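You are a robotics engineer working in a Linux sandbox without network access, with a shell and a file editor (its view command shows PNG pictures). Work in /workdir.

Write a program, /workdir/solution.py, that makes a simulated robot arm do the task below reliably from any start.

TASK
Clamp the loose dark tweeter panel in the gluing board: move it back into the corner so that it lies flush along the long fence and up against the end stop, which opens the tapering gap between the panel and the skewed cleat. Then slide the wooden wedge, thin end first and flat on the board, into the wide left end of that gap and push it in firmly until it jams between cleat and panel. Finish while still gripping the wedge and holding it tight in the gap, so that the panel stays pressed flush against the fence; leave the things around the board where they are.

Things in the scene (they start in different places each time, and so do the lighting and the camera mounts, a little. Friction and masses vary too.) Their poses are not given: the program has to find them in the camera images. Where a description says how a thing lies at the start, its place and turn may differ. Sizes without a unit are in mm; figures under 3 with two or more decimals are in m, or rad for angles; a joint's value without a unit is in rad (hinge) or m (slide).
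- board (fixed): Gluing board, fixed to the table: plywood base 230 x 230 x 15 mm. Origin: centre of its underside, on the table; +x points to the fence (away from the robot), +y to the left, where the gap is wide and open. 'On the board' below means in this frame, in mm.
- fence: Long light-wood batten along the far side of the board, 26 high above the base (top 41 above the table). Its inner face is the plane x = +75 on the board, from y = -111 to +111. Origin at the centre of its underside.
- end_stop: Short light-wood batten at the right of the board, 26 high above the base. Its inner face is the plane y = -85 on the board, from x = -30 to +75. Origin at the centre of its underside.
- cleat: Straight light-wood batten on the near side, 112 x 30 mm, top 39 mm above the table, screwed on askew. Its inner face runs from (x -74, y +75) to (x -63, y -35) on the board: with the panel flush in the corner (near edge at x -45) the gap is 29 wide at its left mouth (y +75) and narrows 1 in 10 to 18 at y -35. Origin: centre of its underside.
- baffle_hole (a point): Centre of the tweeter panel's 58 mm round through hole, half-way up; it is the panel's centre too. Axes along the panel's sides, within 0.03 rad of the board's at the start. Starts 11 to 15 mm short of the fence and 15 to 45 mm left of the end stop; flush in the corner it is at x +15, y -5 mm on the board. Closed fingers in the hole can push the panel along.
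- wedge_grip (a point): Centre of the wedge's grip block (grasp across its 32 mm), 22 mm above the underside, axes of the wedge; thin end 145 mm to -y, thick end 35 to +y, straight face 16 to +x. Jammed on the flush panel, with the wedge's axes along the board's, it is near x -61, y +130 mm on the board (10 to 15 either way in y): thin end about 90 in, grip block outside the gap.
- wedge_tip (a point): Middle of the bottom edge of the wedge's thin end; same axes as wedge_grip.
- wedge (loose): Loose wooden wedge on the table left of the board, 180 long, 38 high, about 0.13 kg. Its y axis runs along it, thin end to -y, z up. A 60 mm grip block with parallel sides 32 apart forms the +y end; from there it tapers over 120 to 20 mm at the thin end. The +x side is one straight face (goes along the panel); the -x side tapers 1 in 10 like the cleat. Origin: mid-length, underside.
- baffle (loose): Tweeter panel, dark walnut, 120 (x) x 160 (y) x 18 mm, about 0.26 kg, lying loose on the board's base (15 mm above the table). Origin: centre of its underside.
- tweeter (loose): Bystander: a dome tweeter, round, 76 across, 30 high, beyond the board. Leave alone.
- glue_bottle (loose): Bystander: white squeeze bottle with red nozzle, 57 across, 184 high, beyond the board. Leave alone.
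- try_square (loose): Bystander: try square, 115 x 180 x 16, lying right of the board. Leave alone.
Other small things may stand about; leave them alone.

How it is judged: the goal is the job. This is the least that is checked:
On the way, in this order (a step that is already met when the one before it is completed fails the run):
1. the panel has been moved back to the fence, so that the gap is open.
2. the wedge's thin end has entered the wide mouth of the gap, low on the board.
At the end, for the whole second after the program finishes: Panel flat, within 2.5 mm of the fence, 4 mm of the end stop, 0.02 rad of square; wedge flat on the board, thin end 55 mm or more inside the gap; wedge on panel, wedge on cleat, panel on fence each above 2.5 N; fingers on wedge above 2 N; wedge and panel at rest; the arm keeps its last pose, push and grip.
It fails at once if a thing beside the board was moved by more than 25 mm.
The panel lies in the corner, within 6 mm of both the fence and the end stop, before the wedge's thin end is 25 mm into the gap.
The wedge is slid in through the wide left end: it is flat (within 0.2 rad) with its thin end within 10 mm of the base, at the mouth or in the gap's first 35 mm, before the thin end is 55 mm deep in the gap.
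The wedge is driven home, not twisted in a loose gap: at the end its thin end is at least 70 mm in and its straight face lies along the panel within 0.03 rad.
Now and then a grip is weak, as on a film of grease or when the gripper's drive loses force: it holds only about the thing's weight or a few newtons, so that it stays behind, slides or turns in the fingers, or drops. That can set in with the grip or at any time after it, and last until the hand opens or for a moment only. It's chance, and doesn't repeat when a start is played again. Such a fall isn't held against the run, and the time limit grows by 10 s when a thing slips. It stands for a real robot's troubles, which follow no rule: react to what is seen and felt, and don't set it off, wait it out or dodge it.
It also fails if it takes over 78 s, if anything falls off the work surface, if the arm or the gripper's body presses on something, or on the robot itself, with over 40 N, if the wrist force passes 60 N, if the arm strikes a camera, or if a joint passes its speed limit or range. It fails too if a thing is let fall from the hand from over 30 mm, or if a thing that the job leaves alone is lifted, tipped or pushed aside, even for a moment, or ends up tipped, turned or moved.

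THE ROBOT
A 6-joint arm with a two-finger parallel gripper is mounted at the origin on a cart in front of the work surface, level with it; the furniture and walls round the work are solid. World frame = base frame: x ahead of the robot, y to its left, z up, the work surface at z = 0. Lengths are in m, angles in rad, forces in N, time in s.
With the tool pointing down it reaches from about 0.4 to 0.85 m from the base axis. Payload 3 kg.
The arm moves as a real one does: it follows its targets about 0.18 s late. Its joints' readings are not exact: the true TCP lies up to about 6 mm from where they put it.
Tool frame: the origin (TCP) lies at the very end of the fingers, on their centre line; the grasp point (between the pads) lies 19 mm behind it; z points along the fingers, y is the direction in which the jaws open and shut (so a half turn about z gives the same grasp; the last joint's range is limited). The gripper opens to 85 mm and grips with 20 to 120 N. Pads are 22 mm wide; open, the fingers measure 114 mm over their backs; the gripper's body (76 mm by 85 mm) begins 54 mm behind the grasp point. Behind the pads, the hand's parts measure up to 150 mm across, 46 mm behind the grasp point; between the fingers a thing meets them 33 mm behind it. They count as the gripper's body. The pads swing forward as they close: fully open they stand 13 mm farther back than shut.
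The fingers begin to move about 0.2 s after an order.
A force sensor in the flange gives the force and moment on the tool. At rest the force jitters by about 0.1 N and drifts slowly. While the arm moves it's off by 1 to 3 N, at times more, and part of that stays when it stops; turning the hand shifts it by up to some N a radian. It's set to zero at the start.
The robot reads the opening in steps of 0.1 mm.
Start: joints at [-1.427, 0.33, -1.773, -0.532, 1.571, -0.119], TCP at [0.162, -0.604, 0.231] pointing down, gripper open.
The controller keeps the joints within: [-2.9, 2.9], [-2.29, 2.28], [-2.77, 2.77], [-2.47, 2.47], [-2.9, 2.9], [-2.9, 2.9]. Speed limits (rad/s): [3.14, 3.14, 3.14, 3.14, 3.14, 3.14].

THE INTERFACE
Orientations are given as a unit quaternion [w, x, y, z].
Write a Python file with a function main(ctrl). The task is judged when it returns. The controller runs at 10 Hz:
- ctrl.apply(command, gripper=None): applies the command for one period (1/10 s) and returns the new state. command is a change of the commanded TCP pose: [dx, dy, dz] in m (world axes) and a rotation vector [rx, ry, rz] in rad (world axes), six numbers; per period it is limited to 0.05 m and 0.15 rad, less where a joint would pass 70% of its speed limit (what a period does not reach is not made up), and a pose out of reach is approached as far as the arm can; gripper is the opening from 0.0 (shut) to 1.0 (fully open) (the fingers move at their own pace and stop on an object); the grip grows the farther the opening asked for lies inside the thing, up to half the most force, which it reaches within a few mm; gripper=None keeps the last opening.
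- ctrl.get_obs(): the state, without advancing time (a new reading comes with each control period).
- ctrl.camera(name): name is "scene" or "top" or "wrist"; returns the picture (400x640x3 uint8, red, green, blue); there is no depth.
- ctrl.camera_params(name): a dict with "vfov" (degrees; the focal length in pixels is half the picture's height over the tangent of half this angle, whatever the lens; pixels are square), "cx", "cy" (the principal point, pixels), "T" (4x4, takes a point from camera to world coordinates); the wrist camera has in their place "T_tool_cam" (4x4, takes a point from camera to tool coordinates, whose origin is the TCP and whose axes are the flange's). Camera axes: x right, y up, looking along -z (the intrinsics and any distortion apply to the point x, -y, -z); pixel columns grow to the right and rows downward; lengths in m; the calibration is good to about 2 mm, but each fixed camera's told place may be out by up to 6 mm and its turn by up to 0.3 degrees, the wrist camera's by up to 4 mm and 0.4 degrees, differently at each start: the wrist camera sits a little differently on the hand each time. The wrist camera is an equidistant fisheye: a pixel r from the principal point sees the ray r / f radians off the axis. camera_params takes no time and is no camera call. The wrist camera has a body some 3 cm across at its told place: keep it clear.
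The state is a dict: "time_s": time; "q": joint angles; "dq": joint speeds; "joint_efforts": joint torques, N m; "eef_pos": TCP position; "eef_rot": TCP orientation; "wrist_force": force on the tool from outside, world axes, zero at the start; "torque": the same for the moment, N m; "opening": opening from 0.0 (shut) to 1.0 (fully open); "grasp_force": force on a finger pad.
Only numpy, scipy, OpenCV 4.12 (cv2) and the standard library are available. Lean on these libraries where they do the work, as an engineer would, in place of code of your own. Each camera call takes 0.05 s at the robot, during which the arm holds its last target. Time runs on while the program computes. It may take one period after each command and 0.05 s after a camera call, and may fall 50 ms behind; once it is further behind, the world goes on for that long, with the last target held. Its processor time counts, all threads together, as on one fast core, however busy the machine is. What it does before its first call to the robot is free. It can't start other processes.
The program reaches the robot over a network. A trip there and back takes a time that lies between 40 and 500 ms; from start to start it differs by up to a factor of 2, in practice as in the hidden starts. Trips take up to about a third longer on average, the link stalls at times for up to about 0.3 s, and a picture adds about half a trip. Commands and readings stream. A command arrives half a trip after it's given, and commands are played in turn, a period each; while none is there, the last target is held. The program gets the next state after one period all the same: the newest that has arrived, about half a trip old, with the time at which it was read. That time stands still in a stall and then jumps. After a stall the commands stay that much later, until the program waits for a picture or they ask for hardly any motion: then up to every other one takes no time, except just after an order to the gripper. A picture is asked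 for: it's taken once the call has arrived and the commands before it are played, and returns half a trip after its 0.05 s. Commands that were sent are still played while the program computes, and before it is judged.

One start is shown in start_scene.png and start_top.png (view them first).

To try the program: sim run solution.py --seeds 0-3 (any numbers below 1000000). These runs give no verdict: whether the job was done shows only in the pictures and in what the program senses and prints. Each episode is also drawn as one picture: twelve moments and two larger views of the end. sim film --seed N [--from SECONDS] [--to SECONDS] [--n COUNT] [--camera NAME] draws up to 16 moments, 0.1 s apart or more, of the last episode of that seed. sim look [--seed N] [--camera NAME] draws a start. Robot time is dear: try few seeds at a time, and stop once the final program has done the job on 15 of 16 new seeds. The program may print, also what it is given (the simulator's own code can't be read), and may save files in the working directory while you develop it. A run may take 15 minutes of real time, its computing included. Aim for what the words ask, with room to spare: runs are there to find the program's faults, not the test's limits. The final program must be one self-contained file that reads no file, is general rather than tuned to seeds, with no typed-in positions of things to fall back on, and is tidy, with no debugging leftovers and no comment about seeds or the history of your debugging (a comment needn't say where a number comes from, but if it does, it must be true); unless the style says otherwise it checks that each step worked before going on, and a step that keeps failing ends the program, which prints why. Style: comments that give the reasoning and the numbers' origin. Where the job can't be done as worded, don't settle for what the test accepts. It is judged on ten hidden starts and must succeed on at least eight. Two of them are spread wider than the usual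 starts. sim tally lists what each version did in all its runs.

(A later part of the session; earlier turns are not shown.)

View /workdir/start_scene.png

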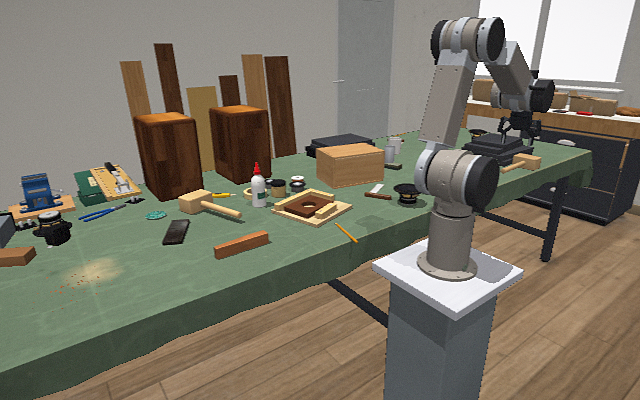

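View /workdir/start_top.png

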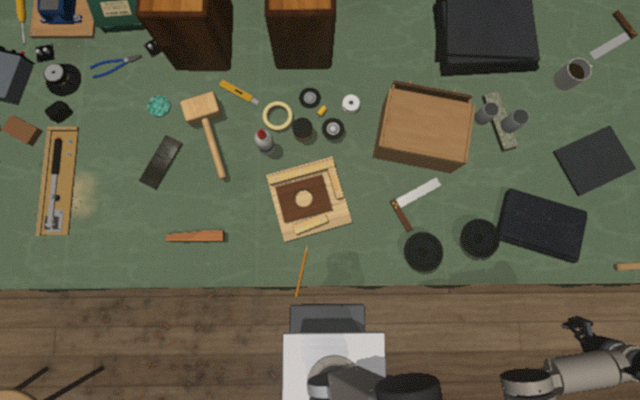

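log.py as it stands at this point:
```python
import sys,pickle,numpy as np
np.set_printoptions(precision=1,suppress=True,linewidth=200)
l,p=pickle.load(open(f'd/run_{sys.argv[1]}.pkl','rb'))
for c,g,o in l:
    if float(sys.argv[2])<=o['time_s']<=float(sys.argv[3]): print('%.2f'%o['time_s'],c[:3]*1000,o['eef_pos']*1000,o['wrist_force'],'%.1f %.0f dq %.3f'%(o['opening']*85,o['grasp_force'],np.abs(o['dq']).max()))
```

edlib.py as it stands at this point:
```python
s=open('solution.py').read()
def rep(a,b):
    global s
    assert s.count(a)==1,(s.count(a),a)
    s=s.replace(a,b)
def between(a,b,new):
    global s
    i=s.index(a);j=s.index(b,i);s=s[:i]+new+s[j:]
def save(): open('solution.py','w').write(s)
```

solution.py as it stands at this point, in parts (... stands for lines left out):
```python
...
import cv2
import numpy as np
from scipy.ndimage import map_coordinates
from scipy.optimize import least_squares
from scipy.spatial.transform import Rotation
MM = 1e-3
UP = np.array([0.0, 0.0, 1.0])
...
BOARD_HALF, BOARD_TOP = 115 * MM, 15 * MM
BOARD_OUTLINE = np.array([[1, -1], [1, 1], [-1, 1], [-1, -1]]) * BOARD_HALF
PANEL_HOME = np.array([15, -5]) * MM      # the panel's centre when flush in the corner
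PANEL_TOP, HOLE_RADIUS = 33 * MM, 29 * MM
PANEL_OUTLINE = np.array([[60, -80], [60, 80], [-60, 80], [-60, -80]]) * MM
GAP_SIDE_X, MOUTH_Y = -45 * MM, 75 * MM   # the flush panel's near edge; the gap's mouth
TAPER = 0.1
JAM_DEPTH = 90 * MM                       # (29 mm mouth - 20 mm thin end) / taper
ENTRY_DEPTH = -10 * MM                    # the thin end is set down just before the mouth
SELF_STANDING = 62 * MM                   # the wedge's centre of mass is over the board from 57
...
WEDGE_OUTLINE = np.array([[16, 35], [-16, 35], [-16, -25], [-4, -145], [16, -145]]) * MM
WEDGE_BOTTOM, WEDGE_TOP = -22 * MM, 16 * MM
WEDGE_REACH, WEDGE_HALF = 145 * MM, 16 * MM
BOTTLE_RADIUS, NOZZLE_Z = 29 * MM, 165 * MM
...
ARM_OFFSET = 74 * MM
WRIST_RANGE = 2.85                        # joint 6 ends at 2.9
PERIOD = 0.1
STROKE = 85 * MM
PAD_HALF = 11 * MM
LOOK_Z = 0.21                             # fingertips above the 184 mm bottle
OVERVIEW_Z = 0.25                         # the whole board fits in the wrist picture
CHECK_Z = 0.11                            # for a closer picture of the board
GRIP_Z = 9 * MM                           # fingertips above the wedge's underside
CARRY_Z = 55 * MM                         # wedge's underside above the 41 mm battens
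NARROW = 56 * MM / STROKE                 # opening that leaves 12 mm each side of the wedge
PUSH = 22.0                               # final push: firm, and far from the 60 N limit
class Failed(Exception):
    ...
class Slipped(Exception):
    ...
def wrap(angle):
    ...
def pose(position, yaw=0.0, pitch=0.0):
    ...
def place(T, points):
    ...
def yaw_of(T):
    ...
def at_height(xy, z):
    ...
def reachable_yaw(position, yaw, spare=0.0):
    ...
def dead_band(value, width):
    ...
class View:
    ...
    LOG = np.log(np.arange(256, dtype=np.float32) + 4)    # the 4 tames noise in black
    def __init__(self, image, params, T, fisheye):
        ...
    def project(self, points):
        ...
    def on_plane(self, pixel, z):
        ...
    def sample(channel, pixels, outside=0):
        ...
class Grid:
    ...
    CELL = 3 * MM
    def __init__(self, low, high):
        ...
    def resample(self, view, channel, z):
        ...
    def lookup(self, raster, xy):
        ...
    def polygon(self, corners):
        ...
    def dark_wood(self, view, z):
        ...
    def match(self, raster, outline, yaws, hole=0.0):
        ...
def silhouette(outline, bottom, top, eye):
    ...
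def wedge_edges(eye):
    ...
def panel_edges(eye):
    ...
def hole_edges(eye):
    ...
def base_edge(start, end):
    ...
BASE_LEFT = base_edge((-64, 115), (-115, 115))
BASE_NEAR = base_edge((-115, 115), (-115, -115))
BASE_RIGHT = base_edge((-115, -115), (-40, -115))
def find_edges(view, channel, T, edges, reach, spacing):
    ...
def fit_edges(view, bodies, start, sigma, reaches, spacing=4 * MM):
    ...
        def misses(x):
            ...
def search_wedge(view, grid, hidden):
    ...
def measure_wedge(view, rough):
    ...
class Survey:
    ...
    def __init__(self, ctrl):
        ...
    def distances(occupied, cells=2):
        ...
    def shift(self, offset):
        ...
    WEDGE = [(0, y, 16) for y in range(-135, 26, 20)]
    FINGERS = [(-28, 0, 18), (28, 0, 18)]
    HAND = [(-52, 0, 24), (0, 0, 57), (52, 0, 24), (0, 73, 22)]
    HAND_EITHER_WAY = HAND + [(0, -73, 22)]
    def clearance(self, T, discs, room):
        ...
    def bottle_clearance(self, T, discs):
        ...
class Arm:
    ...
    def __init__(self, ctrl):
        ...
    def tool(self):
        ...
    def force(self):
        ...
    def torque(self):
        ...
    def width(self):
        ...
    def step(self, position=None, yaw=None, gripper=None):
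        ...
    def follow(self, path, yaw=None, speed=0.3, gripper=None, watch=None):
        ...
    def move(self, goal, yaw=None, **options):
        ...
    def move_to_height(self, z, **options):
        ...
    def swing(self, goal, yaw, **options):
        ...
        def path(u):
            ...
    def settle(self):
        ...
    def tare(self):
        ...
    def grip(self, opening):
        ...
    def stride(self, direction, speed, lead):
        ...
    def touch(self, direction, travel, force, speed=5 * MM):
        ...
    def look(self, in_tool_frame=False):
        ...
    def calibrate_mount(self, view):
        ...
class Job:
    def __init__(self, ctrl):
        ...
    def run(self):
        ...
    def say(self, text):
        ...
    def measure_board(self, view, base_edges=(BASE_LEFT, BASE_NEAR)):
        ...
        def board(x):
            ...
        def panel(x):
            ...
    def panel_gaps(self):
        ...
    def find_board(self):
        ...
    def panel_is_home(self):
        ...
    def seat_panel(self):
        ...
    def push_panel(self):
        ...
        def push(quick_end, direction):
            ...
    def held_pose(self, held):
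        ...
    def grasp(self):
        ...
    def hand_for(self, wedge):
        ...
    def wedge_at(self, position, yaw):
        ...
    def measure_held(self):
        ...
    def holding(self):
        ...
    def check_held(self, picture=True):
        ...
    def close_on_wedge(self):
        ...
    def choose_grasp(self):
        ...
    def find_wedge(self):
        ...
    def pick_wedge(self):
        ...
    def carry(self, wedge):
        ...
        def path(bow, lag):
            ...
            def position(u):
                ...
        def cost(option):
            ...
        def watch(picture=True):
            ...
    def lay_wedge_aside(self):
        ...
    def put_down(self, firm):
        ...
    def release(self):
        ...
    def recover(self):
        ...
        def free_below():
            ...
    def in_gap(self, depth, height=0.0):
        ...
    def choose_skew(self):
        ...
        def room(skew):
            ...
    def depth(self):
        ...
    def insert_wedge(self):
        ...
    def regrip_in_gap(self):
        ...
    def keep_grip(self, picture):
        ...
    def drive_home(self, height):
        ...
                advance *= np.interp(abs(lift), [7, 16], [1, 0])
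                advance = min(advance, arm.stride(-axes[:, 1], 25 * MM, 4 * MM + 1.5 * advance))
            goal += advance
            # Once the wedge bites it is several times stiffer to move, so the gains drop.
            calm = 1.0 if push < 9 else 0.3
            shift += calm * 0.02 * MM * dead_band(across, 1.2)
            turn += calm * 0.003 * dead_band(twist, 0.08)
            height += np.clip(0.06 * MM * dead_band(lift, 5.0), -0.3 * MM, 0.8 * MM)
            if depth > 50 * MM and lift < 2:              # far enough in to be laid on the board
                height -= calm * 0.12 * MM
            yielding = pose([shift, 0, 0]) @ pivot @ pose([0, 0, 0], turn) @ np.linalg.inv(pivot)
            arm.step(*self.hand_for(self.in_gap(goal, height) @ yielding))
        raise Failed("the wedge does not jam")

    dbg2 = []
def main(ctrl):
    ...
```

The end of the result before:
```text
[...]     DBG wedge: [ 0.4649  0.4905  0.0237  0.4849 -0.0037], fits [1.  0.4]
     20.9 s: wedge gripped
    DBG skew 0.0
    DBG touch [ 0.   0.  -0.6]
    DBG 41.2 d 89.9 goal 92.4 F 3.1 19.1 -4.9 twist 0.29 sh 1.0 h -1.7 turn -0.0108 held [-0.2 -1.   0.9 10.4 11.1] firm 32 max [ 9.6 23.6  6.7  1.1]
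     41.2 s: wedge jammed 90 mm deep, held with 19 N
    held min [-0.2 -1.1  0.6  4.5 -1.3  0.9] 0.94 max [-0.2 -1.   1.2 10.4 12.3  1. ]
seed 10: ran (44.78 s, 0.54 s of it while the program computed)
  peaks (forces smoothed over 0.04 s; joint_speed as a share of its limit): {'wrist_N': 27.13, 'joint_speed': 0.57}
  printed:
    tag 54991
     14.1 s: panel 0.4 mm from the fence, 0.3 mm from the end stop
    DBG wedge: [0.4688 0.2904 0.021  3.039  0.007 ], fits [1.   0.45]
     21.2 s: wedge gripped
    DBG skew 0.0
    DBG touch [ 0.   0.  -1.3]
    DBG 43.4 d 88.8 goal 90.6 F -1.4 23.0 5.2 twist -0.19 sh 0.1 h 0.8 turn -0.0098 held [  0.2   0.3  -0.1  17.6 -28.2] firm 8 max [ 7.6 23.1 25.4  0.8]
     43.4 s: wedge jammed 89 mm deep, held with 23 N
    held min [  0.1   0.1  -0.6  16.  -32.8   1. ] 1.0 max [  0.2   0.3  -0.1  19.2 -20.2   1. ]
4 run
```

```bash
cd /workdir; python3 log.py 42125 21.5 22.9; echo; python3 log.py 66138 35.5 41.3; echo;  python3 log.py 54991 31 43.5 | awk 'NR%2'
```

```text
21.57 [0. 0. 0.] [422.3 479.3  11.5] [ 0.3  0.9 -0.2] 40.4 0 dq 0.002
21.67 [0. 0. 0.] [422.6 479.5  11.8] [-0.5  0.8  0.4] 31.0 60 dq 0.008
21.77 [0. 0. 0.] [422.6 479.5  11.9] [ 0.4  0.7 -0.6] 31.0 60 dq 0.003
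22.04 [0.  0.  4.7] [422.6 479.5  11.9] [ 0.1  0.9 -0.4] 31.6 19 dq 0.002
22.11 [0.  0.  9.3] [422.6 479.5  11.8] [ 0.2  0.8 -0.8] 31.6 19 dq 0.002
22.24 [0.  0.  9.3] [422.7 479.6  15.3] [-0.8  1.3 -1.6] 31.6 19 dq 0.176
22.46 [0. 0. 0.] [424.2 481.   32.1] [-0.7  0.9 -1.5] 30.9 64 dq 0.101
22.54 [0. 0. 0.] [424.2 480.9  34.5] [ 0.8  1.3 -1.3] 30.9 64 dq 0.050
22.65 [0. 0. 0.] [423.3 480.1  34.9] [ 0.5  1.  -1.7] 30.9 64 dq 0.020
22.76 [0. 0. 0.] [422.9 479.8  35. ] [ 0.7  1.  -1.6] 30.9 64 dq 0.008
22.85 [0. 0. 0.] [422.7 479.6  35. ] [ 0.4  1.2 -1.5] 30.9 64 dq 0.004

35.54 [-0.1 -1.   0. ] [544.5 248.3  28. ] [4.4 0.3 2.7] 30.9 61 dq 0.016
35.64 [-0.1 -1.   0. ] [544.5 247.4  28. ] [4.5 0.1 2.5] 30.9 61 dq 0.018
35.86 [-0.1 -1.   0. ] [544.3 245.6  28. ] [4.6 0.1 1.4] 30.9 61 dq 0.008
35.97 [-0.1 -1.   0. ] [544.3 245.   28. ] [ 4.8 -0.6  0.6] 30.9 61 dq 0.011
36.07 [-0.1 -1.1 -0.1] [544.2 244.3  28. ] [ 5.  -0.6  0.5] 30.9 61 dq 0.015
36.17 [-0.1 -1.1 -0.1] [544.1 243.4  28. ] [3.7 1.4 1.7] 30.9 61 dq 0.016
36.31 [-0.3 -0.8  0. ] [543.9 242.4  28. ] [1.7 4.5 3.4] 30.9 61 dq 0.012
36.49 [-0.3 -0.8  0. ] [543.8 241.7  28. ] [3.7 7.8 0.9] 30.9 60 dq 0.013
36.59 [-0.2 -0.6  0. ] [543.7 241.5  28.1] [ 6.9 11.5 -1.8] 30.9 60 dq 0.015
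36.69 [-0.1 -0.4 -0. ] [543.7 241.3  28.3] [10.8 14.2 -3.5] 30.9 60 dq 0.014
36.98 [ 0.1 -0.1 -0. ] [543.7 241.1  28.8] [15.3 20.3 -5.6] 30.9 60 dq 0.004
37.08 [ 0.1  0.  -0. ] [543.7 241.1  28.8] [15.8 20.7 -5.7] 30.9 60 dq 0.002
37.17 [ 0.1  0.  -0. ] [543.7 241.1  28.8] [15.6 20.8 -5.8] 30.9 60 dq 0.001
37.27 [ 0.1  0.  -0. ] [543.7 241.1  28.8] [15.2 20.5 -5.5] 30.9 60 dq 0.002
37.49 [ 0.1  0.1 -0. ] [543.7 241.1  28.8] [15.1 20.7 -5.4] 30.9 60 dq 0.002
37.59 [ 0.1  0.  -0. ] [543.7 241.1  28.8] [15.5 20.8 -5.7] 30.9 60 dq 0.002
37.69 [ 0.1  0.  -0. ] [543.7 241.1  28.8] [15.3 20.8 -5.5] 30.9 60 dq 0.002
37.79 [ 0.1  0.  -0. ] [543.7 241.1  28.8] [15.2 20.8 -5.7] 30.9 60 dq 0.001
38.02 [ 0.1  0.1 -0. ] [543.7 241.1  28.8] [15.5 20.9 -5.5] 30.9 60 dq 0.001
38.11 [ 0.1  0.1 -0. ] [543.7 241.1  28.8] [15.4 20.8 -5.6] 30.9 60 dq 0.002
38.22 [ 0.1  0.  -0. ] [543.7 241.1  28.8] [15.4 20.8 -5.6] 30.9 60 dq 0.001
38.32 [ 0.1  0.  -0. ] [543.7 241.1  28.8] [15.4 20.8 -5.9] 30.9 60 dq 0.025
38.54 [ 0.1  0.1 -0. ] [543.7 241.1  28.8] [15.7 20.8 -5.8] 30.9 60 dq 0.012
38.63 [ 0.1  0.1 -0. ] [543.7 241.1  28.8] [16.1 20.9 -5.9] 30.9 60 dq 0.001
38.73 [ 0.1  0.1 -0. ] [543.7 241.1  28.8] [16.3 20.7 -6. ] 30.9 60 dq 0.001
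38.84 [ 0.1  0.1 -0. ] [543.7 241.1  28.8] [16.8 20.7 -6.3] 30.9 60 dq 0.002
39.07 [ 0.1  0.1 -0. ] [543.7 241.1  28.8] [16.7 20.7 -6.6] 30.9 60 dq 0.001
39.16 [ 0.1  0.1 -0.1] [543.7 241.1  28.8] [16.5 20.8 -6.4] 30.9 60 dq 0.001
39.26 [ 0.1  0.1 -0. ] [543.7 241.1  28.8] [16.5 20.8 -6.5] 30.9 60 dq 0.002
39.37 [ 0.1  0.1 -0.1] [543.7 241.1  28.8] [16.5 21.  -6.8] 30.9 60 dq 0.026
39.74 [ 0.1  0.1 -0. ] [543.7 241.1  28.8] [16.8 20.4 -6.3] 30.9 60 dq 0.002
39.84 [ 0.1  0.  -0. ] [543.7 241.1  28.8] [16.8 20.5 -6.1] 30.9 60 dq 0.001
39.93 [ 0.1  0.  -0. ] [543.7 241.1  28.8] [17.1 20.3 -6.4] 30.9 60 dq 0.021
40.04 [ 0.1  0.  -0. ] [543.7 241.1  28.8] [17.  20.4 -6.2] 30.9 60 dq 0.001
40.26 [-0.  -0.1 -0. ] [543.7 241.1  28.8] [ 9.9 17.4 -6. ] 30.9 60 dq 0.001
40.37 [-0.  -0.1 -0. ] [543.7 241.1  28.8] [10.2 17.4 -6.1] 30.9 60 dq 0.001
40.46 [-0.  -0.1 -0. ] [543.7 241.1  28.8] [ 9.9 17.2 -5.9] 30.9 60 dq 0.001
40.56 [-0.  -0.1 -0. ] [543.7 241.1  28.8] [10.  17.2 -6. ] 30.9 60 dq 0.001
40.78 [-0.  -0.1 -0. ] [543.7 241.1  28.8] [10.2 17.3 -6.1] 30.9 60 dq 0.001
40.88 [-0.  -0.1 -0. ] [543.7 241.1  28.8] [10.  17.4 -6. ] 30.9 60 dq 0.001
40.98 [-0.  -0.1 -0. ] [543.7 241.1  28.8] [10.1 17.2 -6.4] 30.9 60 dq 0.001
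41.08 [-0.  -0.1 -0. ] [543.7 241.1  28.8] [10.2 17.5 -6.1] 30.9 60 dq 0.001

31.09 [ 0.   0.  -0.3] [504.5 128.8  25.5] [ 2.6 -1.3 -0.5] 31.1 59 dq 0.012
31.29 [ 0.   0.  -0.3] [504.5 128.8  24.8] [ 2.8 -1.4 -0.6] 31.1 59 dq 0.012
31.49 [ 0.   0.  -0.3] [504.5 128.7  24.2] [ 2.8 -1.4 -0.8] 31.1 59 dq 0.011
31.68 [ 0.   0.  -0.3] [504.5 128.8  23.6] [ 2.8 -1.  -1. ] 31.1 59 dq 0.012
31.89 [ 0.   0.  -0.4] [504.5 128.8  23. ] [ 2.6 -0.9  0.8] 31.1 59 dq 0.009
32.09 [0.  0.  1.6] [504.7 128.8  22.5] [ 2.5 -0.4  3.6] 31.1 60 dq 0.010
32.47 [-0.2 -1.1  0. ] [504.7 128.8  22.3] [ 2.6 -0.2  4.2] 31.1 60 dq 0.001
32.68 [-0.2 -1.1  0. ] [505.7 127.   23.4] [ 2.8 -1.1 -1.2] 31.1 59 dq 0.026
33.13 [-0.2 -1.2  0. ] [504.3 124.1  24. ] [ 2.3 -1.1 -1. ] 31.1 59 dq 0.014
33.33 [-0.2 -1.2  0. ] [503.3 122.3  23.5] [ 2.4 -0.6 -1.1] 31.1 59 dq 0.021
33.70 [-0.2 -1.1  0. ] [502.2 119.4  22.9] [ 3.1 -0.6  0.6] 31.1 59 dq 0.031
33.91 [-0.2 -1.2  0. ] [502.4 117.7  23.4] [ 3.3 -1.  -1.3] 31.1 59 dq 0.020
34.27 [-0.3 -1.8  0. ] [502.3 114.7  23.7] [ 2.9 -1.1 -0.8] 31.1 59 dq 0.018
34.48 [-0.4 -2.4  0. ] [501.9 111.9  23.8] [ 2.5 -1.  -0.9] 31.1 59 dq 0.034
34.84 [-0.4 -2.3  0. ] [501.2 106.9  23.8] [ 2.9 -1.2 -1.5] 31.1 59 dq 0.025
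35.04 [-0.3 -2.3  0. ] [500.6 103.3  23.8] [ 2.8 -0.8 -1. ] 31.1 59 dq 0.043
35.40 [-0.4 -2.3  0. ] [499.7  97.5  23.8] [ 2.6 -0.9 -1.1] 31.1 59 dq 0.027
35.60 [-0.3 -2.3  0. ] [499.2  94.   23.8] [ 3.2 -0.9 -1.2] 31.1 59 dq 0.042
35.95 [-0.4 -2.3  0. ] [498.4  88.5  23.8] [ 2.9 -0.9 -0.9] 31.1 59 dq 0.020
36.17 [-0.3 -2.1  0. ] [497.8  85.2  23.8] [ 2.8 -1.1 -0.3] 31.1 59 dq 0.042
36.54 [-0.4 -2.4  0. ] [496.9  79.2  23.8] [ 2.6 -1.1 -1.1] 31.1 59 dq 0.028
36.73 [-0.4 -2.4  0. ] [496.4  75.7  23.8] [ 3.  -1.1 -0.6] 31.1 59 dq 0.043
37.09 [-0.4 -2.4  0. ] [495.6  70.   23.8] [ 3.3 -1.1 -1. ] 31.1 59 dq 0.026
37.30 [-0.3 -2.1 -0.1] [495.   66.3  23.8] [ 2.2 -0.6 -0.7] 31.1 59 dq 0.043
37.67 [-0.3 -2.1 -0.1] [494.2  60.6  23.6] [ 3.7 -1.2 -1.7] 31.1 59 dq 0.024
37.87 [-0.3 -1.8 -0.1] [493.8  57.5  23.6] [ 2.6 -1.3 -0.9] 31.1 59 dq 0.039
38.23 [-0.2 -1.4 -0.1] [493.2  52.7  23.6] [ 2.7 -0.5 -0.2] 31.1 59 dq 0.017
38.42 [-0.2 -1.3 -0.1] [492.9  50.6  23.6] [ 1.7 -0.4  0.2] 31.1 59 dq 0.028
38.81 [-0.2 -1.1 -0.1] [492.6  46.9  23.6] [ 1.8 -0.8 -1.2] 31.1 59 dq 0.012
39.01 [-0.2 -1.  -0.1] [492.4  45.2  23.7] [ 0.8 -0.1 -1. ] 31.1 59 dq 0.020
39.36 [-0.2 -0.5  0.3] [492.3  42.9  23.4] [-1.3  4.3 10.1] 31.1 61 dq 0.009
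39.57 [-0.1 -0.2  0.5] [492.1  42.   23.3] [-0.5  5.6 15.6] 31.1 61 dq 0.011
39.95 [-0.1  0.   0.8] [491.8  41.3  23.2] [ 0.9  8.4 24.7] 31.1 63 dq 0.001
40.15 [-0.   0.   0.8] [491.4  40.9  23.5] [2.3 0.4 4.1] 31.1 60 dq 0.015
40.50 [-0.2 -1.1 -0.1] [491.   40.4  26.1] [ 2.5 -1.4 -1.7] 31.1 60 dq 0.018
40.71 [-0.1 -1.  -0.1] [490.7  38.9  26.6] [ 7.8  0.4 -1. ] 31.1 60 dq 0.021
41.08 [ 0.2 -0.8 -0.1] [490.6  36.5  26.4] [11.6  3.7 -0.7] 31.1 60 dq 0.009
41.27 [ 0.1 -0.8 -0.1] [490.6  35.1  26.4] [ 8.7  1.6 -1. ] 31.1 60 dq 0.016
41.63 [-0.1 -1.  -0.1] [490.8  32.9  26.4] [ 4.6 -0.5 -1.6] 31.1 60 dq 0.011
41.83 [-0.1 -0.9 -0.1] [490.8  31.9  26.3] [-1.6  9.8 -0.3] 31.1 60 dq 0.016
42.19 [-0.  -0.1  0. ] [490.6  31.5  26.2] [ 4.4 20.4  3.7] 31.1 61 dq 0.003
42.38 [-0. -0.  0.] [490.6  31.4  26.2] [ 5.3 20.2  4.9] 31.1 61 dq 0.003
42.77 [0. 0. 0.] [490.6  31.4  26.2] [ 6.1 21.2  4.9] 31.1 61 dq 0.001
42.98 [0.  0.1 0. ] [490.6  31.4  26.2] [ 6.1 21.3  4.9] 31.1 61 dq 0.002
```

```bash
cd /workdir; cat > ed8.py <<'E'
from edlib import *
import edlib,re
rep('''            height += np.clip(0.06 * MM * dead_band(lift, 5.0), -0.3 * MM, 0.8 * MM)
''','''            # Rise quickly only up to where the hand is, or it would jump when the joint frees.
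            headroom = max(arm.state["eef_pos"][2] + 0.3 * MM - arm.position[2], 0.12 * MM)
            height += np.clip(0.08 * MM * dead_band(lift, 5.0), -0.3 * MM, headroom)
''')
s=edlib.s
s='\n'.join(l for l in s.split('\n') if 'DBG' not in l and 'dbg' not in l)
s=re.sub(r'\n\n\n+(    def |    #)',r'\n\n\1',s);s=re.sub(r'\n\n\n\n+','\n\n\n',s)
edlib.s=s
save()
E
python3 ed8.py; awk 'length>100{print FILENAME": "FNR": "length}' solution.py; sed -n '215,900p' solution.py
```

```text
solution.py: 74: 101
solution.py: 325: 105
solution.py: 856: 106


# The stretches on the cleat's side, which no batten or panel hides.
BASE_LEFT = base_edge((-64, 115), (-115, 115))
BASE_NEAR = base_edge((-115, 115), (-115, -115))
BASE_RIGHT = base_edge((-115, -115), (-40, -115))


def find_edges(view, channel, T, edges, reach, spacing):
    """Search across a body's predicted edges for the place where `channel` drops outward.

    Returns the points found (body frame), their image normals, their pixels and the
    number of points that were looked for."""
    points, ahead = [], []
    for a, b in edges(place(np.linalg.inv(T), view.T[:3, 3])):
        length = np.linalg.norm(b - a)
        for s in np.arange(spacing / 2, length - spacing / 3, spacing):
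            points.append(a + (b - a) * s / length)
            ahead.append(a + (b - a) * (s + MM) / length)
    points = np.array(points)
    pixels = view.project(place(T, points))
    along = view.project(place(T, ahead)) - pixels
    normals = along[:, ::-1] * [-1, 1] / np.linalg.norm(along, axis=1, keepdims=True)
    offsets = np.arange(-reach - 2, reach + 2.1, 0.5)
    lines = pixels[:, None] + offsets[:, None] * normals[:, None]
    profile = cv2.GaussianBlur(view.sample(channel, lines), (5, 1), 1.0)
    drop = profile[:, :-4] - profile[:, 4:]               # over 2 pixels
    peak = drop[:, 2:-2].argmax(axis=1) + 2
    around = peak[:, None] + np.arange(-2, 3)
    weight = np.maximum(np.take_along_axis(drop, around, axis=1), 1e-6) ** 2
    shift = (weight * offsets[around + 2]).sum(axis=1) / weight.sum(axis=1)
    seen = view.sample(view.free, lines).min(axis=1) > 0
    found = seen & (drop[np.arange(len(peak)), peak] > 0.05)
    pixels = pixels + shift[:, None] * normals
    return points[found], normals[found], pixels[found], int(seen.sum())


def fit_edges(view, bodies, start, sigma, reaches, spacing=4 * MM):
    """Fit pose parameters to a picture. A body is (parameters -> pose, edges, channel).

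    `sigma` is how far the parameters may plausibly lie from `start`; `reaches` are the
    search distances in pixels, round by round. Returns the parameters and, for the worst
    body, the share of its visible edge that lies within 1.2 pixels of the model."""
    start, sigma = np.asarray(start, float), np.asarray(sigma, float)
    x = start
    for reach in reaches:
        hits = [find_edges(view, channel, pose_of(x), edges, reach, spacing)
                for pose_of, edges, channel in bodies]

        def misses(x):
            return [((view.project(place(body[0](x), points)) - pixels) * normals).sum(axis=1)
                    for body, (points, normals, pixels, _) in zip(bodies, hits)]

        x = least_squares(lambda x: np.concatenate(misses(x) + [(x - start) / sigma]), x,
                          x_scale=sigma, loss="cauchy", f_scale=reach / 4, max_nfev=6).x
    # With fewer than 12 points in sight a body counts as partly missed.
    return x, min((np.abs(miss) < 1.2).sum() / max(hit[3], 12)
                  for miss, hit in zip(misses(x), hits))


def search_wedge(view, grid, hidden):
    """Pose of the wedge from its shape alone, or None; `hidden` cells are disregarded."""
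    raster = np.where(hidden, -0.5, grid.dark_wood(view, 25 * MM))
    middle = WEDGE_OUTLINE + [0, 55 * MM]
    score, xy, yaw = grid.match(raster, middle, np.arange(0, 2 * np.pi, np.pi / 24))
    if score < 0.4:
        return None
    return pose(at_height(xy, -WEDGE_BOTTOM), yaw) @ pose([0, 55 * MM, 0])


def measure_wedge(view, rough):
    """Refine the wedge's pose in a wrist picture, trying both of its ends as the thin one."""
    fits = []
    for guess in (rough, rough @ pose([0, -110 * MM, 0], np.pi)):
        body = (lambda x: pose(x[:3], x[3], x[4]), wedge_edges, view.red)
        fits.append(fit_edges(view, [body], np.r_[guess[:3, 3], yaw_of(guess), 0.0],
                              [0.02, 0.02, 0.004, 0.2, 0.03], (16, 8, 4, 2)))
    x, quality = max(fits, key=lambda fit: fit[1])
    return (pose(x[:3], x[3]), x[4]) if quality > 0.55 else None


class Survey:
    """What the top camera shows before the arm moves in, good to about 1 cm."""

    def __init__(self, ctrl):
        params = ctrl.camera_params("top")
        image = cv2.GaussianBlur(ctrl.camera("top"), (0, 0), 0.7)
        view = View(image, params, np.array(params["T"]), fisheye=False)
        grid = self.grid = Grid([0.27, -0.35], [0.93, 0.72])   # the arm's reach, ahead and left

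        score, xy, yaw = grid.match(grid.dark_wood(view, PANEL_TOP), PANEL_OUTLINE,
                                    np.arange(-0.7, 0.71, 0.04), HOLE_RADIUS)
        if score < 0.4:
            raise Failed("the top camera does not show the panel")
        self.panel = pose(at_height(xy, 0), yaw)
        # The panel starts about 13 mm short of the fence and 30 mm left of the end stop.
        self.board = self.panel @ pose(at_height([13 * MM, -30 * MM] - PANEL_HOME, 0))

        on_board = place(np.linalg.inv(self.board), at_height(grid.xy, 0))
        self.wedge = search_wedge(view, grid, on_board[..., 1] < 0.09)
        if self.wedge is None:
            raise Failed("the top camera does not show the wedge")

        # The bottle is the one tall thing near the work; its nozzle is by far the reddest.
        red = cv2.blur(grid.resample(view, view.red, NOZZLE_Z), (5, 5))
        self.bottle = grid.xy[red > red.max() - 0.25].mean(axis=0)

        # Clutter is what differs from the table in colour, or is darker than any shadow.
        red, light = (cv2.GaussianBlur(grid.resample(view, channel, 15 * MM), (0, 0), 1.0)
                      for channel in (view.red, view.light))
        clutter = (red - np.median(red)) / 0.1 + np.maximum(np.median(light) - light - 0.55, 0) / 0.4 > 1
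        wedge = grid.polygon(place(self.wedge, at_height(WEDGE_OUTLINE, 0)))
        clutter &= cv2.dilate(np.uint8(wedge), np.ones((11, 11), np.uint8)) == 0
        clutter |= np.linalg.norm(grid.xy - self.bottle, axis=-1) < BOTTLE_RADIUS
        self.room = self.distances(clutter)
        off_board = np.abs(on_board[..., :2]).max(axis=-1) > BOARD_HALF + 25 * MM
        # What looks under 18 mm wide, like a pencil, lies lower than the board's base.
        self.room_beside_board = self.distances(clutter & off_board, cells=6)

    @staticmethod
    def distances(occupied, cells=2):
        """Distance to the nearest occupied place, ignoring what is narrower than `cells`."""
        occupied = cv2.morphologyEx(np.uint8(occupied), cv2.MORPH_OPEN,
                                    np.ones((cells, cells), np.uint8))
        return cv2.distanceTransform(1 - occupied, cv2.DIST_L2, 5) * Grid.CELL

    def shift(self, offset):
        """Move the whole survey by the top camera's error, once the wrist camera has shown it."""
        self.grid.low += offset
        self.grid.xy += offset
        self.bottle = self.bottle + offset

    # Footprints as discs (x, y, radius) in the wedge's frame: the wedge, the opened
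    # fingers, the 150 mm wide hand, and the wrist camera 73 mm out over the thick end.
    WEDGE = [(0, y, 16) for y in range(-135, 26, 20)]
    FINGERS = [(-28, 0, 18), (28, 0, 18)]
    HAND = [(-52, 0, 24), (0, 0, 57), (52, 0, 24), (0, 73, 22)]
    HAND_EITHER_WAY = HAND + [(0, -73, 22)]

    def clearance(self, T, discs, room):
        """Least distance from the discs at pose T to the clutter of a room map."""
        discs = np.array(discs) * MM
        centres = place(T, at_height(discs, 0))[:, :2]
        return (self.grid.lookup(room, centres) - discs[:, 2]).min()

    def bottle_clearance(self, T, discs):
        discs = np.array(discs) * MM
        distances = np.linalg.norm(place(T, at_height(discs, 0))[:, :2] - self.bottle, axis=1)
        return (distances - discs[:, 2]).min() - BOTTLE_RADIUS


# ---------------------------------------------------------------- arm

class Arm:
    """The arm with its tool pointing down. Keeps the commanded position and yaw."""

    def __init__(self, ctrl):
        self.ctrl = ctrl
        self.state = ctrl.get_obs()
        tool = self.tool()
        self.position, self.rotation, self.yaw = tool[:3, 3], tool[:3, :3], yaw_of(tool)
        self.wrist_params = ctrl.camera_params("wrist")
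        self.mount = np.array(self.wrist_params["T_tool_cam"], float)
        self.force_zero, self.torque_zero = np.zeros(3), np.zeros(3)

    def tool(self):
        """The tool's pose as the joints report it."""
        T = pose(self.state["eef_pos"])
        T[:3, :3] = Rotation.from_quat(np.roll(self.state["eef_rot"], -1)).as_matrix()
        return T

    def force(self):
        return self.state["wrist_force"] - self.force_zero

    def torque(self):
        return self.state["torque"] - self.torque_zero

    def width(self):
        return self.state["opening"] * STROKE

    def step(self, position=None, yaw=None, gripper=None):
        position = self.position if position is None else np.array(position, float)
        yaw = self.yaw if yaw is None else yaw
        rotation = pose(position, yaw, np.pi)[:3, :3]
        turn = Rotation.from_matrix(rotation @ self.rotation.T).as_rotvec()
        self.state = self.ctrl.apply(np.r_[position - self.position, turn], gripper=gripper)
        self.position, self.rotation, self.yaw = position, rotation, yaw

    def follow(self, path, yaw=None, speed=0.3, gripper=None, watch=None):
        """Run along path(0..1) while turning to `yaw`, starting and stopping softly.

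        The steps stay within the controller's limits, which would drop the excess.
        `watch` is called each period, with True in every third."""
        first, last = self.yaw, self.yaw if yaw is None else yaw
        points = np.array([path(u) for u in np.linspace(0, 1, 11)])
        length = 10 * np.linalg.norm(np.diff(points, axis=0), axis=1).max()
        cruise = int(max(length / speed, abs(last - first) / 1.4) / PERIOD) + 1   # limit 1.5 rad/s
        ramp = int(max(length / 1.0, abs(last - first) / 4.0) / (cruise * PERIOD**2)) + 2
        pace = np.convolve(np.ones(cruise), np.ones(ramp))    # ramps at 1 m/s2 or 4 rad/s2
        for k, u in enumerate(np.cumsum(pace) / pace.sum(), 1):
            self.step(path(u), first + u * (last - first), gripper)
            if watch:
                watch(k % 3 == 0)

    def move(self, goal, yaw=None, **options):
        start = self.position
        self.follow(lambda u: start + u * (goal - start), yaw, **options)

    def move_to_height(self, z, **options):
        self.move(at_height(self.position, z), **options)

    def swing(self, goal, yaw, **options):
        """Move round the base on an arc, which keeps a long move within reach."""
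        a, b = (np.array([np.hypot(*p[:2]), np.arctan2(p[1], p[0]), p[2]])
                for p in (self.position, goal))

        def path(u):
            radius, angle, z = a + u * (b - a)
            return np.array([radius * np.cos(angle), radius * np.sin(angle), z])

        self.follow(path, yaw, speed=0.4, **options)

    def settle(self):
        """Wait until the arm has arrived and stands still."""
        for _ in range(30):
            self.step()
            if (np.linalg.norm(self.state["eef_pos"] - self.position) < 1.5 * MM
                    and np.abs(self.state["dq"]).max() < 0.01):
                return
        if np.linalg.norm(self.state["eef_pos"] - self.position) > 5 * MM:
            goal = self.position
            self.step(self.state["eef_pos"])              # stop pressing on what is in the way
            raise Failed(f"the arm does not reach {np.round(goal, 3)}")

    def tare(self):
        """Settle and zero the force sensor, whose offset changes with every move."""
        self.settle()
        readings = [self.state]
        self.step()
        readings.append(self.state)
        self.force_zero = np.mean([s["wrist_force"] for s in readings], axis=0)
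        self.torque_zero = np.mean([s["torque"] for s in readings], axis=0)

    def grip(self, opening):
        """Order an opening and wait until the fingers have moved and stopped again."""
        before = self.width()
        for k in range(20):
            width, time = self.width(), self.state["time_s"]
            self.step(gripper=opening)
            begun = abs(width - before) > 2 * MM or k > 10
            if begun and self.state["time_s"] > time and abs(self.width() - width) < 0.3 * MM:
                return

    def stride(self, direction, speed, lead):
        """Length of the next step towards a contact.

        The arm is stiff (about 15 N/mm, measured), and late. Keeping the command within
        `lead` of the reported position bounds the force however slow the link is."""
        ahead = (self.position - self.state["eef_pos"]) @ direction
        return np.clip(lead - ahead, 0.03 * MM, speed * PERIOD)

    def touch(self, direction, travel, force, speed=5 * MM):
        """Creep until something resists with `force`; False if nothing did within `travel`."""
        start = self.position
        slack = (start - self.state["eef_pos"]) @ direction
        while (self.position - start) @ direction < travel:
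            self.step(self.position + direction * self.stride(direction, speed, slack + 1.8 * MM))
            if -self.force() @ direction > force:
                # Take back what the arm has not yet followed.
                ahead = (self.position - self.state["eef_pos"]) @ direction - slack
                self.step(self.position - direction * max(ahead, 0.0))
                return True
        return False

    def look(self, in_tool_frame=False):
        """A wrist picture, with the pixels that the hand covers masked out."""
        image = self.ctrl.camera("wrist")
        self.state = self.ctrl.get_obs()
        tool = np.eye(4) if in_tool_frame else self.tool()
        view = View(image, self.wrist_params, tool @ self.mount, fisheye=True)
        column, row = np.int32(view.project(place(tool, [PAD_HALF, 0, 0])))
        # Pixel distances from the fingertips, read off wrist pictures.
        jaw = int(self.width() / MM)                      # 2 pixels per mm, half each side
        view.free[row + 35:] = 0
        view.free[row - 10:, max(column - jaw - 45, 0):column + jaw + 45] = 0
        if jaw > 20:
            view.free[:row + 80, column - jaw - 10:column + jaw + 10] = 1
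        return view

    def calibrate_mount(self, view):
        """Shift the camera's told place so that it sees the shut fingertips where they are.

        The grey pads must stand before the panel. This removes most of the mount's 4 mm
        error. Returns the shift, in world axes."""
        tool = self.tool()
        tip = place(tool, [PAD_HALF, 0, 0])
        column, row = np.int32(view.project(tip))
        window = view.warm[row - 18:row + 22, column - 32:column + 33]
        pads = window < (np.percentile(window, 5) + np.median(window[:3])) / 2
        top = int(np.argmax(pads.sum(axis=1) > 16))
        columns = np.nonzero(pads[top + 1:top + 5].sum(axis=0) > 2)[0]
< truncated lines 305-383 >
...] - 0.19, self.board[:2, 3] + 0.19)
        yaws = yaw + np.arange(-0.12, 0.13, 0.02)
        _, xy, yaw = grid.match(grid.resample(view, view.red, PANEL_TOP), PANEL_OUTLINE, yaws,
                                HOLE_RADIUS)
        self.panel = pose(at_height(xy, 0), yaw)
        _, xy, yaw = grid.match(grid.resample(view, view.red + view.warm, BOARD_TOP),
                                BOARD_OUTLINE, yaws)
        self.board = pose(at_height(xy, 0), yaw)
        if not self.measure_board(view, (BASE_LEFT, BASE_NEAR, BASE_RIGHT)):
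            raise Failed("the wrist camera does not show the board and the panel")

        # From here the fingertips are seen against the panel, between its hole and its edge.
        arm.move(place(self.panel, [-10 * MM, -32 * MM, CHECK_Z]), yaw_of(self.board) + np.pi / 2)
        arm.settle()
        view = arm.look()
        correction = pose(arm.calibrate_mount(view))
        self.board, self.panel = correction @ self.board, correction @ self.panel
        if not self.measure_board(view):
            raise Failed("the closer picture of the board does not agree with the first")

    def panel_is_home(self):
        """Check from close above the gap that the panel lies in the corner."""
        self.arm.move(place(self.board, [-50 * MM, -15 * MM, CHECK_Z]),
                      yaw_of(self.board) + np.pi / 2, gripper=0.0)
        self.arm.settle()
        if not self.measure_board(self.arm.look()):
            self.find_board()
        fence, stop = self.panel_gaps()
        self.say(f"panel {fence / MM:.1f} mm from the fence, {stop / MM:.1f} mm from the end stop")
        # The wedge itself closes the last bit to the fence, but not to the end stop.
        return fence < 2 * MM and stop < 1.8 * MM

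    def seat_panel(self):
        for _ in range(3):
            self.push_panel()
            if self.panel_is_home():
                return
        raise Failed("the panel does not stay in the corner")

    def push_panel(self):
        """With the shut fingers in the hole, push to the fence and then to the end stop.

        One side at a time: on a diagonal push friction would lock the panel at the first.
        The fingers have 14 to 17 mm of play in the hole along x and about 20 along y
        (measured); each push is quick until some 4 mm short of that, then creeps."""
        arm, board = self.arm, self.board
        low = BOARD_TOP + 7 * MM
        home_x, home_y = PANEL_HOME
        hole_y = home_y + self.panel_gaps()[1]

        def push(quick_end, direction):
            arm.move(place(board, [*quick_end, low]), speed=0.05)
            arm.tare()
            if not arm.touch(direction, 13 * MM, force=5.0):
                self.say("no resistance felt at the end of a push")

        arm.move(place(self.panel, [0, 0, 60 * MM]), yaw_of(board) + np.pi / 2)
        arm.move(place(self.panel, [0, 0, low]), speed=0.1)
        push([home_x + 10 * MM, hole_y], board[:3, 0])
        # Pushing 3 mm off centre keeps the panel sliding along the fence.
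        arm.move(place(board, [home_x + 3 * MM, hole_y, low]))
        push([home_x + 3 * MM, home_y - 15 * MM], -board[:3, 1])
        arm.move(arm.position + 8 * MM * board[:3, 1])
        arm.move_to_height(board[2, 3] + 60 * MM)
        self.panel = board @ pose(at_height(PANEL_HOME, 0))

    # ---- wedge in the hand

    def held_pose(self, held):
        """The wedge in the tool frame, from (across, along, up, yaw, pitch) in its own axes."""
        square = pose([0, 0, WEDGE_BOTTOM + GRIP_Z], self.side * np.pi / 2, np.pi)
        return square @ pose(held[:3], held[3], held[4])

    def grasp(self):
        """The wedge in the tool frame as gripped. The flat pads and the table have squared it
        better than the short piece in the picture could tell, so only its place is taken."""
        return self.held_pose(np.r_[self.first_held[:3], 0.0, 0.0])

    def hand_for(self, wedge):
        """Position and yaw of the hand that put the held wedge at the level pose `wedge`."""
        hand = wedge @ np.linalg.inv(self.grasp())
        return hand[:3, 3], reachable_yaw(hand[:3, 3], yaw_of(hand))

    def wedge_at(self, position, yaw):
        return pose(position, yaw, np.pi) @ self.grasp()

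    def measure_held(self):
        view = self.arm.look(in_tool_frame=True)
        held, quality = fit_edges(view, [(self.held_pose, wedge_edges, view.red)], self.held,
                                  [0.003, 0.01, 0.005, 0.02, 0.05], (12, 4, 2), spacing=2.5 * MM)
        if quality < 0.6:
            raise Slipped("the wedge is not seen in its place in the hand")
        self.held = held

    def holding(self):
        return self.arm.width() > 27 * MM     # on the 32 mm block the opening reads about 31

    def check_held(self, picture=True):
        """Raise Slipped if the wedge has left the hand or moved in it since it was gripped."""
        if not self.holding():
            raise Slipped("the wedge has left the fingers")
        if not picture:
            return
        self.measure_held()
        _, along, up, _, pitch = self.held - self.first_held
        # Sliding along shows only when the camera has the thick end in view. The pitch jitters
        # by 0.005 rad, and the pads give about 0.015 when the thin end presses on the board.
        slid = abs(along) > 4 * MM and self.side == 1
        if slid or abs(up) > 3 * MM or not -0.04 < pitch < 0.025:
            raise Slipped("the wedge has moved in the fingers")

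    def close_on_wedge(self):
        self.held = self.first_held = np.zeros(5)
        self.arm.grip(0.0)
        if not self.holding() or self.arm.width() > 35 * MM:
            raise Slipped(f"the fingers stop at {self.arm.width() / MM:.0f} mm, not at 32")
        self.measure_held()
        self.first_held = self.held

    # ---- fetching the wedge

    def choose_grasp(self):
        """(side, hand yaw): camera over the thick end, if joint 6 and the bottle allow it."""
        for margin in (8 * MM, 0.0):
            for side in (1, -1):
                # A change of side must be clearly possible, or noise could swing it to and fro.
                changing = side != self.side
                yaw = reachable_yaw(self.wedge[:3, 3], yaw_of(self.wedge) + side * np.pi / 2,
                                    0.03 * changing)
                hand = self.wedge if side == 1 else self.wedge @ pose([0, 0, 0], np.pi)
                room = self.survey.bottle_clearance(hand, Survey.HAND)
                if yaw is not None and room > margin + 2 * MM * changing:
                    return side, yaw
        raise Failed("the hand cannot get at the wedge without touching the bottle")

    def find_wedge(self):
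        """Hover over the wedge; returns the hand's yaw for the grip and the wedge's pitch."""
        arm = self.arm
        for _ in range(4):
            self.side, yaw = self.choose_grasp()
            arm.move(at_height(self.wedge[:3, 3], LOOK_Z), yaw, gripper=1.0)
            arm.settle()
            view = arm.look()
            found = measure_wedge(view, self.wedge)
            if found is None:
                grid = Grid(arm.position[:2] - 0.3, arm.position[:2] + 0.3)
                panel = grid.polygon(place(self.panel, at_height(1.1 * PANEL_OUTLINE, 0)))
                rough = search_wedge(view, grid, panel)
                if rough is None:
                    break
                self.wedge = rough
                continue
            self.wedge, pitch = found
            side, yaw = self.choose_grasp()
            if side == self.side and abs(yaw - arm.yaw) < 0.5:
                return yaw, pitch
        raise Failed("the wrist camera does not find the wedge standing upright")

    def pick_wedge(self):
        """Grip and lift the wedge. Returns whether this grip is fit for the insertion."""
        arm, table = self.arm, self.board[2, 3]
        arm.move_to_height(LOOK_Z)
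        yaw, pitch = self.find_wedge()
        flat = abs(pitch) < 0.05
        grip = place(self.wedge, [0, 0, WEDGE_BOTTOM + GRIP_Z])
        grip[2] = max(grip[2], table + GRIP_Z - MM)
        arm.move(grip + 50 * MM * UP, yaw, gripper=NARROW)
        arm.move(grip, speed=0.1)
        arm.settle()
        self.trail = []
        self.close_on_wedge()
        self.say("wedge gripped")
        lifted = at_height(arm.position, table + CARRY_Z + GRIP_Z)
        self.trail = [(lifted, arm.yaw)]
        arm.move(lifted, speed=0.1, watch=self.check_held)
        self.check_held()
        return flat and self.side == 1

    def carry(self, wedge):
        """Carry the wedge, level, to above the pose `wedge`, bowing the path round things."""
        arm, survey = self.arm, self.survey
        start, first_yaw = arm.position, arm.yaw
        goal, yaw = self.hand_for(wedge)
        goal = at_height(goal, start[2])

        def path(bow, lag):
            """With a lag the hand has made most of its way before much of the turn is made."""
            def position(u):
                u += lag * u * (1 - u)
                return start + u * (goal - start) + 4 * u * (1 - u) * bow
            return position

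        def cost(option):
            total = np.linalg.norm(option[0]) + 0.03 * abs(option[1])
            for u in np.linspace(0.04, 0.96, 13):
                position, turn = path(*option)(u), first_yaw + u * (yaw - first_yaw)
                load, hand = self.wedge_at(position, turn), pose(position, turn - np.pi / 2)
                to_bottle = min(survey.bottle_clearance(load, Survey.WEDGE),
                                survey.bottle_clearance(hand, Survey.HAND))
                total += 2000 * max(35 * MM - to_bottle, 0) ** 2
                # The rest of the clutter is low: it matters only if the wedge should droop.
                total += max(10 * MM - survey.clearance(load, Survey.WEDGE, survey.room), 0)
                if np.hypot(*position[:2]) < 0.42 or reachable_yaw(position, turn) is None:
                    total += 1
            return total

        def watch(picture=True):
            if picture:
                self.trail.append((arm.position, arm.yaw))
            self.check_held(picture)

        options = [(np.array([x, y, 0]), lag)
                   for x in (0, -0.05, -0.11) for y in (0, -0.06, 0.06) for lag in (0, 0.9)]
        arm.follow(path(*min(options, key=cost)), yaw, speed=0.2, watch=watch)
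        arm.step()
        watch()

    def lay_wedge_aside(self):
        """Put the wedge down on free table, turned so that the proper grip is possible."""
        self.say("laying the wedge down for a better grip")
        survey, options = self.survey, []
        here = self.wedge_at(self.arm.position, self.arm.yaw)
        for turn in (0, 0.4, -0.4, 0.8, -0.8):
            for shift in np.mgrid[-0.12:0.13:0.04, -0.12:0.13:0.04].reshape(2, -1).T:
                spot = pose(at_height(here[:2, 3] + shift, -WEDGE_BOTTOM), yaw_of(here) + turn)
                xy = spot[:2, 3]
                yaws = [reachable_yaw(xy, yaw_of(spot) + side * np.pi / 2, 0.12)
                        for side in (1, self.side)]
                if 0.45 < np.hypot(*xy) < 0.8 and None not in yaws:
                    room = min(survey.clearance(spot, Survey.WEDGE + Survey.FINGERS, survey.room),
                               survey.bottle_clearance(spot, Survey.HAND_EITHER_WAY))
                    turn_left = abs(yaws[0] - yaw_of(self.board) - np.pi / 2)
                    effort = np.linalg.norm(shift) + 0.05 * turn_left
                    options.append((effort + 20 * max(25 * MM - room, 0), spot))
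        if not options:
            raise Failed("there is no place to lay the wedge down")
        self.carry(min(options, key=lambda option: option[0])[1])
        self.put_down(firm=True)

    def put_down(self, firm):
        """Lower the wedge to the table and let go.

        Should it drop on the way, the fingers shut above it. So they go quickly only to just
        above its 38 mm top, and creep from there unless the grip is seen to be firm."""
        arm, table = self.arm, self.board[2, 3]
        arm.move_to_height(min(arm.position[2], table + 43 * MM), speed=0.07)
        if firm:
            self.check_held()
            arm.move_to_height(table + GRIP_Z + 7 * MM, speed=0.05, watch=self.check_held)
        arm.tare()
        if self.holding():
            arm.touch(-UP, arm.position[2] - table - GRIP_Z, force=8.0, speed=10 * MM)
        self.release()

    def release(self):
        self.arm.grip(NARROW)
        wedge = self.wedge_at(self.arm.position, self.arm.yaw)
        self.wedge = pose(at_height(wedge[:3, 3], self.board[2, 3] - WEDGE_BOTTOM), yaw_of(wedge))

    def recover(self):
        """After a slip, go back the way the wedge came to free table, and put it down there."""
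        arm, survey = self.arm, self.survey
        arm.step(at_height(arm.position, max(arm.position[2], arm.state["eef_pos"][2])))  # halt a descent
        arm.settle()

        def free_below():
            below = self.wedge_at(arm.position, arm.yaw)
            return survey.clearance(below, Survey.WEDGE + Survey.FINGERS, survey.room) > 8 * MM

        # The trail starts above where the wedge lay, and that place is known to be free.
        while self.trail and self.holding() and not free_below():
            position, yaw = self.trail.pop()
            if np.linalg.norm((position - arm.position)[:2]) > MM or abs(yaw - arm.yaw) > 0.01:
                arm.move(position, yaw, speed=0.1)
        if self.holding():
            self.put_down(firm=False)
        else:
            self.release()
        if self.over_board:
            self.over_board = False
            arm.move_to_height(self.board[2, 3] + CHECK_Z)
            if not self.panel_is_home():
                self.seat_panel()

    # ---- driving the wedge home

    def in_gap(self, depth, height=0.0):
        """The wedge with its thin end `depth` inside the gap, midway between its sides."""
        play = TAPER * max(JAM_DEPTH - depth, 0)
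        skew = self.skew * np.interp(depth, [ENTRY_DEPTH, 40 * MM], [1, 0])
        thin_end = pose([GAP_SIDE_X - WEDGE_HALF - play / 2, MOUTH_Y - depth,
                         BOARD_TOP - WEDGE_BOTTOM + height], skew)
        return self.board @ thin_end @ pose([0, WEDGE_REACH, 0])

    def choose_skew(self):
        """If something lies beside the way in, start with the thick end swung away from it.

        The gap leaves room for that as long as the thin end is only just inside."""
        survey = self.survey

        def room(skew):
            self.skew = skew
            return min(4 * MM, *(survey.clearance(self.in_gap(depth), Survey.WEDGE + Survey.FINGERS,
                                                  survey.room_beside_board)
                                 for depth in np.array([-10, 5, 20]) * MM))

        self.skew = max((0.0, 0.1, -0.1, 0.2, -0.2, 0.3, -0.3), key=room)
```

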